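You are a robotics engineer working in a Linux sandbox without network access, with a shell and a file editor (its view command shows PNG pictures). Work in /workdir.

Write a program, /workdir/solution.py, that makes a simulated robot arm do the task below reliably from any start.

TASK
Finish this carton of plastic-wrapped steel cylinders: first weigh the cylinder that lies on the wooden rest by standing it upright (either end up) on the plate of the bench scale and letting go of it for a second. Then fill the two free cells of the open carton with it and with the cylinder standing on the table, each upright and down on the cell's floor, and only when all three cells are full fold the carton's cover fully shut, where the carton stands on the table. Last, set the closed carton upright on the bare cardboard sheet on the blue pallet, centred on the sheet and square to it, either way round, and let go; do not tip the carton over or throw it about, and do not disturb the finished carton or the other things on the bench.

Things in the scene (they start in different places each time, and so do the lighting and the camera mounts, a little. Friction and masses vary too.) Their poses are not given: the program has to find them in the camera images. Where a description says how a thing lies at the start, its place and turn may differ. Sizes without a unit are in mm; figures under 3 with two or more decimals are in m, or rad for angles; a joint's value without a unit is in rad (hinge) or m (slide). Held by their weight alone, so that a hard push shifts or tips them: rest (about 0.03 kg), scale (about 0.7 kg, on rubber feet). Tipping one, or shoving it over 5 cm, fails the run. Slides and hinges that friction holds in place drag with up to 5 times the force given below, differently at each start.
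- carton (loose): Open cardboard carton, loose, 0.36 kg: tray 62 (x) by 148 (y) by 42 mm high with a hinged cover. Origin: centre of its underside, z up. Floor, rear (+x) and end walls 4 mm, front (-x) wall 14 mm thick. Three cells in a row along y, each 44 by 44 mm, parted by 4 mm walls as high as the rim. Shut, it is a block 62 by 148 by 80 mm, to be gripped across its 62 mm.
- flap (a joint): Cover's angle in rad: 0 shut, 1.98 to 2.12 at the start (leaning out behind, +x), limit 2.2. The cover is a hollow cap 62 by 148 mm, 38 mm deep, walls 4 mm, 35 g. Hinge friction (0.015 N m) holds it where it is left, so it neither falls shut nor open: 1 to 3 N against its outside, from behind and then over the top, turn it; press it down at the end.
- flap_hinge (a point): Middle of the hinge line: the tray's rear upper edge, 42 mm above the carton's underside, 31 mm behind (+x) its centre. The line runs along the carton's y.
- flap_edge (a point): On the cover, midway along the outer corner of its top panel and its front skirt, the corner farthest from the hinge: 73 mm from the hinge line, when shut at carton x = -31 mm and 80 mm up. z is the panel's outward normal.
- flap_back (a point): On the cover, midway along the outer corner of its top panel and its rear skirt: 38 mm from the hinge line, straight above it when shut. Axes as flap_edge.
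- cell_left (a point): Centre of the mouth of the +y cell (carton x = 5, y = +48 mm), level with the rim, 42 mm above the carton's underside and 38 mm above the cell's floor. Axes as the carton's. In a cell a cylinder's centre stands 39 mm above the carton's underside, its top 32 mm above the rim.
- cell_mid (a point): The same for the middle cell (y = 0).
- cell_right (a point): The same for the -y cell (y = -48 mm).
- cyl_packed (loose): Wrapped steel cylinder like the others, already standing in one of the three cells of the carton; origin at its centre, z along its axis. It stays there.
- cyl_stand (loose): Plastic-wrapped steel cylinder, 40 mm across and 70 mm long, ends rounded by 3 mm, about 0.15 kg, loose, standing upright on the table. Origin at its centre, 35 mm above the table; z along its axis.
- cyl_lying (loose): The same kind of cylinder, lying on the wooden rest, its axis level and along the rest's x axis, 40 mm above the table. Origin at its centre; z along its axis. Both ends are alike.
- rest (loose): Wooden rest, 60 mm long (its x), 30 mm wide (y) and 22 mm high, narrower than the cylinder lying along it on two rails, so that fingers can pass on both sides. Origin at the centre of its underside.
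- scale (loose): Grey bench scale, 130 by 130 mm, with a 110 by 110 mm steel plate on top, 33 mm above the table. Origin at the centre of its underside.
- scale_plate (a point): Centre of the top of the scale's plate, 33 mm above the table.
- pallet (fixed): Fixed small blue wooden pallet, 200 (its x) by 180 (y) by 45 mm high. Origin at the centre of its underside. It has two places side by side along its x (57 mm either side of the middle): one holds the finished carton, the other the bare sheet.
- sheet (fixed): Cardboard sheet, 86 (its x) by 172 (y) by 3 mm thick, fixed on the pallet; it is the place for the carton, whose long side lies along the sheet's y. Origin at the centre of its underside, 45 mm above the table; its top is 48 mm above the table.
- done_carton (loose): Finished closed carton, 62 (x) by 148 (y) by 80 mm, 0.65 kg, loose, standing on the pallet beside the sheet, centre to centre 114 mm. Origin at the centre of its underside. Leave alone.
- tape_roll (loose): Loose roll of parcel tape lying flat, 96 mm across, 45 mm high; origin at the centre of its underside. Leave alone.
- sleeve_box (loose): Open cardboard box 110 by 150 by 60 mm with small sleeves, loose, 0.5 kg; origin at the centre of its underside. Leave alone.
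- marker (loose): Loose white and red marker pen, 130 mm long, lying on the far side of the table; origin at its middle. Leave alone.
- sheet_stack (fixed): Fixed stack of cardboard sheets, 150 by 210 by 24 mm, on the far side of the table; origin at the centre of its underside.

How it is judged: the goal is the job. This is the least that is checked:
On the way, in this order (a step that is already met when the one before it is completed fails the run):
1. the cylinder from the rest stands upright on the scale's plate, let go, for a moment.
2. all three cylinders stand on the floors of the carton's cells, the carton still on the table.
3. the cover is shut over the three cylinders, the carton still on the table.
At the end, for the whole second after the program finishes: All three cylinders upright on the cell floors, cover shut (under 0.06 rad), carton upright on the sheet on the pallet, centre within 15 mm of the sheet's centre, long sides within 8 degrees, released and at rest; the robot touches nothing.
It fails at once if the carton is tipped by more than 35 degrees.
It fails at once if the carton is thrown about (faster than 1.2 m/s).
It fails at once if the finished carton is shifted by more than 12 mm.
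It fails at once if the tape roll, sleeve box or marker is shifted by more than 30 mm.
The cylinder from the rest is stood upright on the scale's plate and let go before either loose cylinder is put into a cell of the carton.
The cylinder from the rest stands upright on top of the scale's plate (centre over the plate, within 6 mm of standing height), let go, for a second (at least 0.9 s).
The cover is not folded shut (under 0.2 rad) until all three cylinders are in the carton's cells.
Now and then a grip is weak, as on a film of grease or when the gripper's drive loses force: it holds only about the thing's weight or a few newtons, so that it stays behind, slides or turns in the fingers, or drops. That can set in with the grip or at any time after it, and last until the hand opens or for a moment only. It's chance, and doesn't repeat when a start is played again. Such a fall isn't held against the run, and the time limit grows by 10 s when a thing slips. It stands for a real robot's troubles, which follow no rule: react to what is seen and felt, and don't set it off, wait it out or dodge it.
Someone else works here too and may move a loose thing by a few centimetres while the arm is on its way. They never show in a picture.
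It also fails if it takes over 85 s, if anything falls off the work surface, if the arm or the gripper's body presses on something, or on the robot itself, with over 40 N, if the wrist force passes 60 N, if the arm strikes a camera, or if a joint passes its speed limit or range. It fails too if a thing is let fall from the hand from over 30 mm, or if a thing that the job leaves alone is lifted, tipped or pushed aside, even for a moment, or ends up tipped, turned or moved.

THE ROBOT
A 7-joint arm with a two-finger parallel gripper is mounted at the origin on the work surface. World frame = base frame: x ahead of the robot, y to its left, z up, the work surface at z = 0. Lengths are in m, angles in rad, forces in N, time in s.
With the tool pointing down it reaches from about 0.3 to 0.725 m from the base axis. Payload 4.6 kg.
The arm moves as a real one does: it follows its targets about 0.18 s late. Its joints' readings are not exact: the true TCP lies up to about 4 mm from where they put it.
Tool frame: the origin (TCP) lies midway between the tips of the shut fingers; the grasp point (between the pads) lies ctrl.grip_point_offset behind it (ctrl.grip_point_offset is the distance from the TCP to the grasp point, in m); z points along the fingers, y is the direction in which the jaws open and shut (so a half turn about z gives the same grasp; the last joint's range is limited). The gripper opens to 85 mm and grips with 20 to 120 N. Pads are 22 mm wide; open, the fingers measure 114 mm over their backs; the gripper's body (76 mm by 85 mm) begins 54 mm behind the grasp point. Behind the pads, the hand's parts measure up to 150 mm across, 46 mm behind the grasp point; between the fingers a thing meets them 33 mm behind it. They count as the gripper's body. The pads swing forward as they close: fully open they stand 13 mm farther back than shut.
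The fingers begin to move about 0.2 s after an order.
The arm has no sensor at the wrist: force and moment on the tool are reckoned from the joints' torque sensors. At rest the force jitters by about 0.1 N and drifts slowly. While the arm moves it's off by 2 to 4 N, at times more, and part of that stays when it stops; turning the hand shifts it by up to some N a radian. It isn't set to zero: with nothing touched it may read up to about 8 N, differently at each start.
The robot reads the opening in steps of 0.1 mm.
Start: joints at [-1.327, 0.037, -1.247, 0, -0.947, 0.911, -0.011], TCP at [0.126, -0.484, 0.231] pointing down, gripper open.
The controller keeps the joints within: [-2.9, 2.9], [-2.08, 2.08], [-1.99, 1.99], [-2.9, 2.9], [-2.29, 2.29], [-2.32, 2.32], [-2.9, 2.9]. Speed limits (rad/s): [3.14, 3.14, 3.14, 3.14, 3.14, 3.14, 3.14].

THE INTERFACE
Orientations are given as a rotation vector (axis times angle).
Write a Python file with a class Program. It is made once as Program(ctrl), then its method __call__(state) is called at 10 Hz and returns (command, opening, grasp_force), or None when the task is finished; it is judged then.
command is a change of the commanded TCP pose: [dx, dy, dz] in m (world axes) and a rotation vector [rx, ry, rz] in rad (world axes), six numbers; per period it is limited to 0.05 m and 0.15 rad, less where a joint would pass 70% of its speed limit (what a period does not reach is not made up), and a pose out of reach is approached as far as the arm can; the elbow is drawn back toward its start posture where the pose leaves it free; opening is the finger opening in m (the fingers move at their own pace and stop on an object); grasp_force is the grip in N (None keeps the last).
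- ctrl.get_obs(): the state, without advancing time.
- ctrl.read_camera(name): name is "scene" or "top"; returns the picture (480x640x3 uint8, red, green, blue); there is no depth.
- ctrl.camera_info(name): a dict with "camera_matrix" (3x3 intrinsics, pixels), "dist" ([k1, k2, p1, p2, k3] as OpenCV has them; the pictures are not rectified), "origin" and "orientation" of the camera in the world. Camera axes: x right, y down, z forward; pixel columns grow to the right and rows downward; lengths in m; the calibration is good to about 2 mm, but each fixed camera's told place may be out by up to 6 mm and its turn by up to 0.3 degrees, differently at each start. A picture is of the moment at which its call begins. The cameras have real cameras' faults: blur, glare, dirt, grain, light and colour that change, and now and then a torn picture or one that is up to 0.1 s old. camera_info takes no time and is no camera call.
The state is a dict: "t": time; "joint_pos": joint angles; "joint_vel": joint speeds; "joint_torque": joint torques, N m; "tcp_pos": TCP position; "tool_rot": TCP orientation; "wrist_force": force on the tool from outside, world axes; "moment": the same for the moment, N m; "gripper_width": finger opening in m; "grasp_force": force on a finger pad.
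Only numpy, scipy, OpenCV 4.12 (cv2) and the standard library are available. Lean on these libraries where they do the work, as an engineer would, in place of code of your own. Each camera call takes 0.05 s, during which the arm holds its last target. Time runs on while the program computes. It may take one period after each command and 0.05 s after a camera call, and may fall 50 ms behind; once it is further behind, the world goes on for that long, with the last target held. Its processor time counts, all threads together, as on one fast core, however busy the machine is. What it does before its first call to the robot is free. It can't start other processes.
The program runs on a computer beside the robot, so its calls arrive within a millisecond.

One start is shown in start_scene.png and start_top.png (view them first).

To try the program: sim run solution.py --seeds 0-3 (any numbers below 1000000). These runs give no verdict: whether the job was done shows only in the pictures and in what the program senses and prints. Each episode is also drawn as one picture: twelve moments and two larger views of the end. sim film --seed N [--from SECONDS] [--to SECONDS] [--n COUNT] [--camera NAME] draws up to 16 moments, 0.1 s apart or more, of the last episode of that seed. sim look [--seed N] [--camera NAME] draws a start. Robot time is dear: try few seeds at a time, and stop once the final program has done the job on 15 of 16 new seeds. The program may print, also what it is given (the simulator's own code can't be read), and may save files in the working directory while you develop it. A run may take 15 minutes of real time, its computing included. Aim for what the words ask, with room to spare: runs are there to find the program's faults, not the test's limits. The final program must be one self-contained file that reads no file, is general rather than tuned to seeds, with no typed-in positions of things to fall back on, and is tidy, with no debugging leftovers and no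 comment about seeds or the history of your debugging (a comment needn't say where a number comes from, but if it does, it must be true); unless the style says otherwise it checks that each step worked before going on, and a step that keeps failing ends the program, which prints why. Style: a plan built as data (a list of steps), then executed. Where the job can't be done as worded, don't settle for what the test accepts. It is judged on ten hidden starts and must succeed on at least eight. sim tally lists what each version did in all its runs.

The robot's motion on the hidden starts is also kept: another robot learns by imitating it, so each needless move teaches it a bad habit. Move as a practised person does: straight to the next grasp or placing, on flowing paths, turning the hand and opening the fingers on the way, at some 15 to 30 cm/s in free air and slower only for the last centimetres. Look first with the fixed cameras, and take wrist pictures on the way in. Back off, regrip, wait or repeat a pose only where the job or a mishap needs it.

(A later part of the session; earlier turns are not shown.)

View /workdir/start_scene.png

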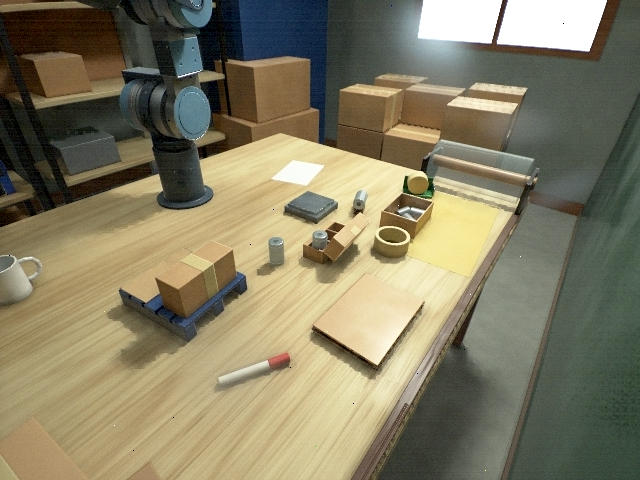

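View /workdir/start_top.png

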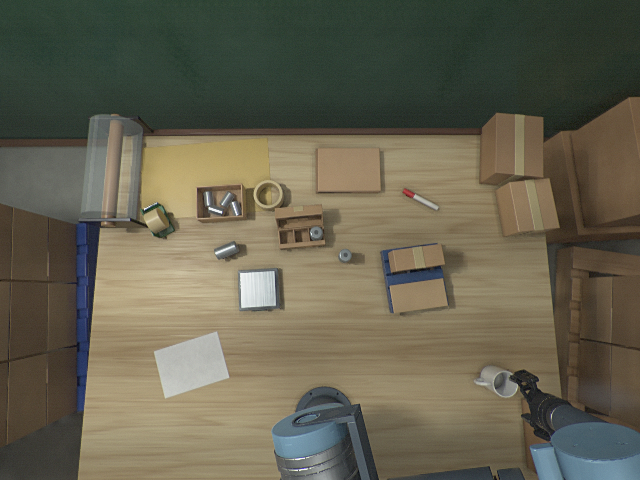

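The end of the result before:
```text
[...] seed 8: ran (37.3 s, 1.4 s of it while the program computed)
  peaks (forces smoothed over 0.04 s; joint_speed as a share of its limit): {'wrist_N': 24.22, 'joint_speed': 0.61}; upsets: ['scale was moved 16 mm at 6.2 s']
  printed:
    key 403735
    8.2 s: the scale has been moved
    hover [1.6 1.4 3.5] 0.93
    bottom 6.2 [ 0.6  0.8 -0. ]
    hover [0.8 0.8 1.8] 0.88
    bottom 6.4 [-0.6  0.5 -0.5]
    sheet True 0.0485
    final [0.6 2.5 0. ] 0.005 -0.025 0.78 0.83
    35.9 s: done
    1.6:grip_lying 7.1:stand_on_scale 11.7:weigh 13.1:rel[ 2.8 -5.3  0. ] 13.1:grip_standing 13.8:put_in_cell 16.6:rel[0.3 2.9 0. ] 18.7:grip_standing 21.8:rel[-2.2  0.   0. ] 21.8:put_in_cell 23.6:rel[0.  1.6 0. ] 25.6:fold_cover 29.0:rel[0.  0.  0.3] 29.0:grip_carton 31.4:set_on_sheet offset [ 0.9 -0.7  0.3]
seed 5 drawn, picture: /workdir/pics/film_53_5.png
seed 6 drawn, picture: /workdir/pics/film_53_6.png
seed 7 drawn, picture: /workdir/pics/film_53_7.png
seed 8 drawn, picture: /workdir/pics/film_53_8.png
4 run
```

```bash
cd /workdir; python3 show.py 384188 v 7.5 13 | grep -v "Cylinder 3"|grep -v Scale; python3 show.py 384188 s 7 13 | awk 'NR%2'; OMP_NUM_THREADS=1 python3 -m cProfile -s cumtime tv.py '[3,8]' | head -40
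```

```bash
cd /workdir; sleep 30; python3 show.py 384188 p 7.5 13
```

View /workdir/pics/t.png

```text
8.52 scene Cylinder 2 [470.4 377.1 109.4  21.8  64.9   0. ] [-3.   3.2  0.   0.   0.   0. ] 0.79 seen 0.80
8.52 scene Cylinder 2 [468.5 385.7 120.9  21.8  21.9   0. ] [-0.2  0.2  0.   0.   0.   0. ] 0.81 seen 0.56
8.97 scene Cylinder 2 [431.6 361.9 112.5  14.3  40.5   0. ] [-3.2  6.2  0.   0.   0.   0. ] 0.81 seen 0.67
8.97 scene Cylinder 2 [436.4 353.9 114.   14.3  25.5   0. ] [ 1.7 -2.2  0.   0.   0.   0. ] 1.13 seen 0.62
8.97 scene Cylinder 2 [438.3 360.4 112.5  14.3  40.5   0. ] [3.5 4.7 0.  0.  0.  0. ] 0.70 seen 0.67
8.97 scene Cylinder 2 [434.4 339.6 120.5  14.3  26.6   0. ] [-3.7 -3.   0.   0.   0.   0. ] 1.07 seen 0.62
9.47 scene Cylinder 2 [396.4 335.6 119.7   6.5   8.1   0. ] [-2.7  7.7  0.   0.   0.   0. ] 0.42 seen 0.45
9.47 top Cylinder 2 [396.4 335.6 119.7   6.5   8.1   0. ] [-2.7  7.7  0.   0.   0.   0. ] 0.42 seen 0.45
9.47 top Cylinder 2 [398.  346.  118.2   6.5  25.2   0. ] [ 1.  -1.2  0.   0.   0.   0. ] 0.71 seen 0.51
9.67 scene Cylinder 2 [387.9 332.3 118.7   4.    4.    0. ] [4.5 6.7 0.  0.  0.  0. ] 0.35 seen 0.45
9.67 top Cylinder 2 [387.9 332.3 118.7   4.    4.    0. ] [4.5 6.7 0.  0.  0.  0. ] 0.35 seen 0.45
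9.67 top Cylinder 2 [384.2 341.6 119.2   4.   21.2   0. ] [2. 0. 0. 0. 0. 0.] 0.87 seen 0.38
9.67 scene Cylinder 2 [389.4 330.1 118.7   4.    4.    0. ] [6.  4.5 0.  0.  0.  0. ] 0.36 seen 0.45
9.67 top Cylinder 2 [389.4 330.1 118.7   4.    4.    0. ] [6.  4.5 0.  0.  0.  0. ] 0.36 seen 0.45
9.67 top Cylinder 2 [383.6 339.8 119.7   4.   22.2   0. ] [ 1.2 -0.2  0.   0.   0.   0. ] 0.84 seen 0.38
9.97 scene Cylinder 2 [382.2 341.9 117.8   3.2  23.5   0. ] [1.7 2.7 0.  0.  0.  0. ] 0.95 seen 0.39
9.97 top Cylinder 2 [382.4 340.2 117.8   3.2  23.5   0. ] [2. 1. 0. 0. 0. 0.] 0.87 seen 0.39
9.97 top Cylinder 2 [381.3 341.2 118.3   3.2  19.2   0. ] [1. 0. 0. 0. 0. 0.] 0.93 seen 0.37
10.17 scene Cylinder 2 [381.4 342.9 118.2   3.2  21.3   0. ] [1.5 3.7 0.  0.  0.  0. ] 0.85 seen 0.38
10.17 top Cylinder 2 [382.2 339.4 118.2   3.2  21.3   0. ] [2.2 0.2 0.  0.  0.  0. ] 0.68 seen 0.38
10.17 top Cylinder 2 [382.3 338.9 123.7   3.2   7.4   0. ] [ 2.5 -1.7  0.   0.   0.   0. ] 0.79 seen 0.34
10.37 scene Cylinder 2 [380.4 342.4 117.9   3.2  18.8   0. ] [0.2 5.7 0.  0.  0.  0. ] 0.75 seen 0.37
10.37 top Cylinder 2 [381.9 337.4 117.9   3.2  18.8   0. ] [1.7 0.7 0.  0.  0.  0. ] 0.62 seen 0.37
10.37 top Cylinder 2 [382.  335.1 124.4   3.2   5.9   0. ] [1.7 0.  0.  0.  0.  0. ] 0.73 seen 0.33
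10.57 scene Cylinder 2 [378.8 341.8 117.3   3.2  16.1   0. ] [-1.5  7.5  0.   0.   0.   0. ] 0.80 seen 0.36
10.57 top Cylinder 2 [382.  334.8 117.3   3.2  16.1   0. ] [1.7 0.5 0.  0.  0.  0. ] 0.52 seen 0.36
10.57 top Cylinder 2 [381.  333.5 123.3   3.2   3.3   0. ] [ 0.7 -0.2  0.   0.   0.   0. ] 0.78 seen 0.30
10.77 scene Cylinder 2 [377.5 339.7 116.8   3.2  13.5   0. ] [-2.7  7.7  0.   0.   0.   0. ] 0.69 seen 0.36
10.77 top Cylinder 2 [382.3 331.2 116.8   3.2  13.5   0. ] [ 2.  -0.7  0.   0.   0.   0. ] 0.41 seen 0.41
10.77 top Cylinder 2 [381.1 331.7 122.8   3.2   1.7   0. ] [0.7 0.2 0.  0.  0.  0. ] 0.58 seen 0.35
10.97 scene Cylinder 2 [377.9 335.5 114.9   2.9  10.6   0. ] [-3.   7.5  0.   0.   0.   0. ] 0.67 seen 0.33
10.97 top Cylinder 2 [383.4 326.7 114.9   2.9  10.6   0. ] [ 2.5 -1.2  0.   0.   0.   0. ] 0.28 seen 0.44
10.97 top Cylinder 2 [380.2 326.5 121.4   2.9  -2.3   0. ] [-0.7  0.   0.   0.   0.   0. ] 0.60 seen 0.37
11.17 scene Cylinder 2 [362.5 329.4 110.2   2.2   5.4   0. ] [-5.7  7.7  0.   0.   0.   0. ] 0.53 seen 0.33
11.17 top Cylinder 2 [367.  324.2 110.2   2.2   5.4   0. ] [-1.2  2.5  0.   0.   0.   0. ] 0.27 seen 0.51
11.17 top Cylinder 2 [365.3 320.2 116.7   2.2  -4.3   0. ] [-3. -1.  0.  0.  0.  0.] 0.43 seen 0.45
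11.37 scene Cylinder 2 [354.9 323.9 102.6   1.5   2.9   0. ] [-5.5  7.7  0.   0.   0.   0. ] 0.38 seen 0.36
11.37 top Cylinder 2 [355.7 323.4 102.6   1.5   2.9   0. ] [-4.7  7.2  0.   0.   0.   0. ] 0.34 seen 0.52
11.37 top Cylinder 2 [360.2 316.6 106.6   1.5  65.3   0. ] [-0.2  0.5  0.   0.   0.   0. ] 0.52 seen 0.53
7.02 grip_lyin [525.7 412.9  49.8  29.6  37.8] [-0.1  0.  -0.3] [-1.  -0.7 -1.1] [1.5 7.4] 65.3 0
7.22 grip_lyin [525.8 412.9  49.7  29.6  37.8] [-0.2 -0.  -0.2] [-0.7 -0.8  8.6] [-8.5  1.9] 38.5 41
7.42 stand_on_ [525.7 412.9  49.7  29.6  37.8] [-0.2  0.  13.8] [0.  0.6 5.8] [-4.   2.5] 38.5 41
7.62 stand_on_ [525.2 412.2  57.3  29.6  37.8] [ 0.2  0.6 34.9] [-1.3 -0.9 -6. ] [ 3.4 14.2] 38.5 40
7.82 stand_on_ [525.7 412.4  82.7  29.6  37.8] [-12.3  -7.4  25.3] [-0.8  0.1 -6.2] [ 4.7 14.8] 38.5 40
8.02 stand_on_ [518.2 407.8 103.1  29.   35.8] [-26.3 -16.7  13.8] [ 0.6  1.1 -4. ] [6.3 6.5] 38.5 40
8.22 stand_on_ [500.8 395.6 114.5  26.8  28.7] [-27.6 -16.6   6.5] [ 0.6 -0.4 -4.2] [1.6 4.7] 38.5 40
8.42 stand_on_ [481.6 382.2 119.8  23.5  18.3] [-24.9 -14.    3.7] [ 1.1 -0.3 -1.9] [ 0.5 -1.7] 38.5 40
8.67 stand_on_ [460.3 369.7 123.2  19.4   5.3] [-22.  -13.2   2.1] [ 1.3 -0.3 -1.8] [-2.  -2.9] 38.5 40
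8.87 stand_on_ [445.1 358.  123.8  16.2  -5.4] [-22.9 -12.    2.5] [ 2.9 -1.8 -2.5] [-8.2 -6.7] 38.5 40
9.17 stand_on_ [422.7 347.6 126.6  11.4 -20.4] [-20.9  -7.4   0.4] [ 2.2 -2.4 -1. ] [-9.7 -5.9] 38.5 40
9.37 stand_on_ [408.4 340.9 127.    8.3 -26.6] [-28.2  -7.3  -1.8] [ 2.  -4.3 -1.9] [-15.6  -4. ] 38.5 40
9.67 stand_on_ [382.6 336.  127.2   4.  -34.2] [-2.5 -1.3 -2.2] [ 1.9 -4.3 -2.1] [-14.8  -3.4] 38.5 40
10.17 stand_on_ [380.1 335.2 125.6   3.2 -35.1] [ 0.2 -5.7 -1.8] [ 1.5 -3.1 -1.2] [-12.   -2.8] 38.5 40
10.57 stand_on_ [380.5 329.7 124.3   3.2 -40.3] [-0.1 -5.4 -1.7] [ 1.  -3.1 -0.9] [-11.2  -1.9] 38.5 40
10.97 stand_on_ [381.1 322.8 121.4   2.9 -45.8] [-22.2 -14.2 -13.5] [ 1.9 -2.2  0.6] [-7.4 -2.9] 38.5 40
11.37 stand_on_ [360.6 310.1 108.4   1.5 -53.5] [ -2.6  -2.1 -24.1] [ 1.2 -4.2 -0.7] [-10.9  -1.4] 38.5 40
11.67 stand_on_ [358.8 308.1  90.    1.2 -54.2] [-0.7 -0.1 -9.6] [ 0.9 -5.5  0.3] [-6.7 -3.7] 38.5 40
11.87 stand_on_ [358.3 308.1  82.5   1.2 -54.2] [-0.3 -0.1 -5.1] [ 0.5 -5.5 -0.4] [-9.3 -2. ] 38.5 40
12.07 stand_on_ [358.2 308.1  78.8   1.2 -54.2] [-0.2 -0.1 -4.3] [ 1.2 -5.4 -0.8] [-10.3  -2.1] 38.5 40
12.27 stand_on_ [358.  308.1  75.7   1.2 -54.2] [-0.  -0.1 -4.3] [ 0.8 -5.4  0.1] [-7.9 -2.9] 38.5 40
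12.47 stand_on_ [357.8 308.2  72.8   1.3 -54.3] [ 0.3 -0.2 -4.4] [ 1.3 -4.6 -0.7] [-9.6 -2.2] 38.5 40
12.67 stand_on_ [358.1 308.7  71.3   1.3 -54.4] [-0.3 -0.4  1.2] [-1.5 -6.7 14.1] [11. -0.] 38.5 41
12.87 stand_on_ [358.9 308.2  71.8   1.2 -54.2] [-1.1  0.2  0.6] [ 0.2 -4.7 -0.3] [-8.9 -1.5] 38.5 40
3 5.81 0 1.98 1.35 1.44 ( 0.4  0.0  0.1) | 1.18 1.17 (-0.9  2.4 -1.1) | 0.85 1.06 (-0.2 -0.8 -0.5) | 1.54 1.30 (-0.6 -0.3  0.0) | 1.52 1.33 ( 0.5  0.0 -0.3)
8 5.48 0 2.09 1.24 1.15 ( 0.5 -0.2 -0.2) | 1.25 1.16 (-2.6  3.6  0.4) | 0.80 0.86 (-1.1 -0.6  0.3) | 1.49 1.07 (-2.1  0.4  0.0) | 1.47 1.19 (-0.7  0.4 -2.1)
         1113729 function calls (1096726 primitive calls) in 13.619 seconds

   Ordered by: cumulative time

   ncalls  tottime  percall  cumtime  percall filename:lineno(function)
    535/1    0.012    0.000   13.627   13.627 {built-in method builtins.exec}
        1    0.004    0.004   13.627   13.627 tv.py:1(<module>)
        2    0.031    0.016   11.311    5.655 p1_vision.py:487(survey)
      459    0.104    0.000   10.863    0.024 p1_vision.py:383(search)
      469    0.322    0.001    5.113    0.011 p1_vision.py:335(__init__)
     1541    0.030    0.000    5.075    0.003 {built-in method builtins.sum}
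     2214    0.119    0.000    5.044    0.002 p1_vision.py:396(<genexpr>)
     1132    1.323    0.001    4.925    0.004 p1_vision.py:371(__call__)
     1132    3.581    0.003    3.581    0.003 {remap}
       72    0.009    0.000    3.567    0.050 __init__.py:1(<module>)
       96    0.003    0.000    1.512    0.016 p1_vision.py:414(refine)
     3620    0.122    0.000    1.367    0.000 p1_vision.py:273(project)
    658/4    0.009    0.000    1.223    0.306 <frozen importlib._bootstrap>:1349(_find_and_load)
    656/4    0.006    0.000    1.222    0.306 <frozen importlib._bootstrap>:1304(_find_and_load_unlocked)
       10    0.001    0.000    1.222    0.122 p1_vision.py:454(confirm)
    629/4    0.005    0.000    1.221    0.305 <frozen importlib._bootstrap>:911(_load_unlocked)
    512/4    0.004    0.000    1.221    0.305 <frozen importlib._bootstrap_external>:1017(exec_module)
   1549/9    0.016    0.000    1.218    0.135 <frozen importlib._bootstrap>:480(_call_with_frames_removed)
      465    0.327    0.001    1.181    0.003 p1_vision.py:296(edge_field)
     3620    1.173    0.000    1.173    0.000 {projectPoints}
    17311    0.144    0.000    0.987    0.000 p1_vision.py:36(turn)
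        1    0.000    0.000    0.978    0.978 p1_vision.py:1(<module>)
   510/29    0.002    0.000    0.970    0.033 {built-in method builtins.__import__}
     7491    0.012    0.000    0.969    0.000 p1_vision.py:164(rot)
     7491    0.132    0.000    0.957    0.000 p1_vision.py:40(axes_of)
   532/71    0.003    0.000    0.939    0.013 <frozen importlib._bootstrap>:1398(_handle_fromlist)
        1    0.000    0.000    0.910    0.910 _interpolate.py:1(<module>)
    17311    0.825    0.000    0.825    0.000 {Rodrigues}
      820    0.029    0.000    0.594    0.001 p1_vision.py:246(edges)
9817/8801    0.011    0.000    0.588    0.000 {built-in method builtins.hasattr}
        1    0.001    0.001    0.477    0.477 _support_alternative_backends.py:1(<module>)
      475    0.016    0.000    0.440    0.001 p1_vision.py:254(solids)
     1892    0.198    0.000    0.433    0.000 p1_vision.py:79(hides)
```

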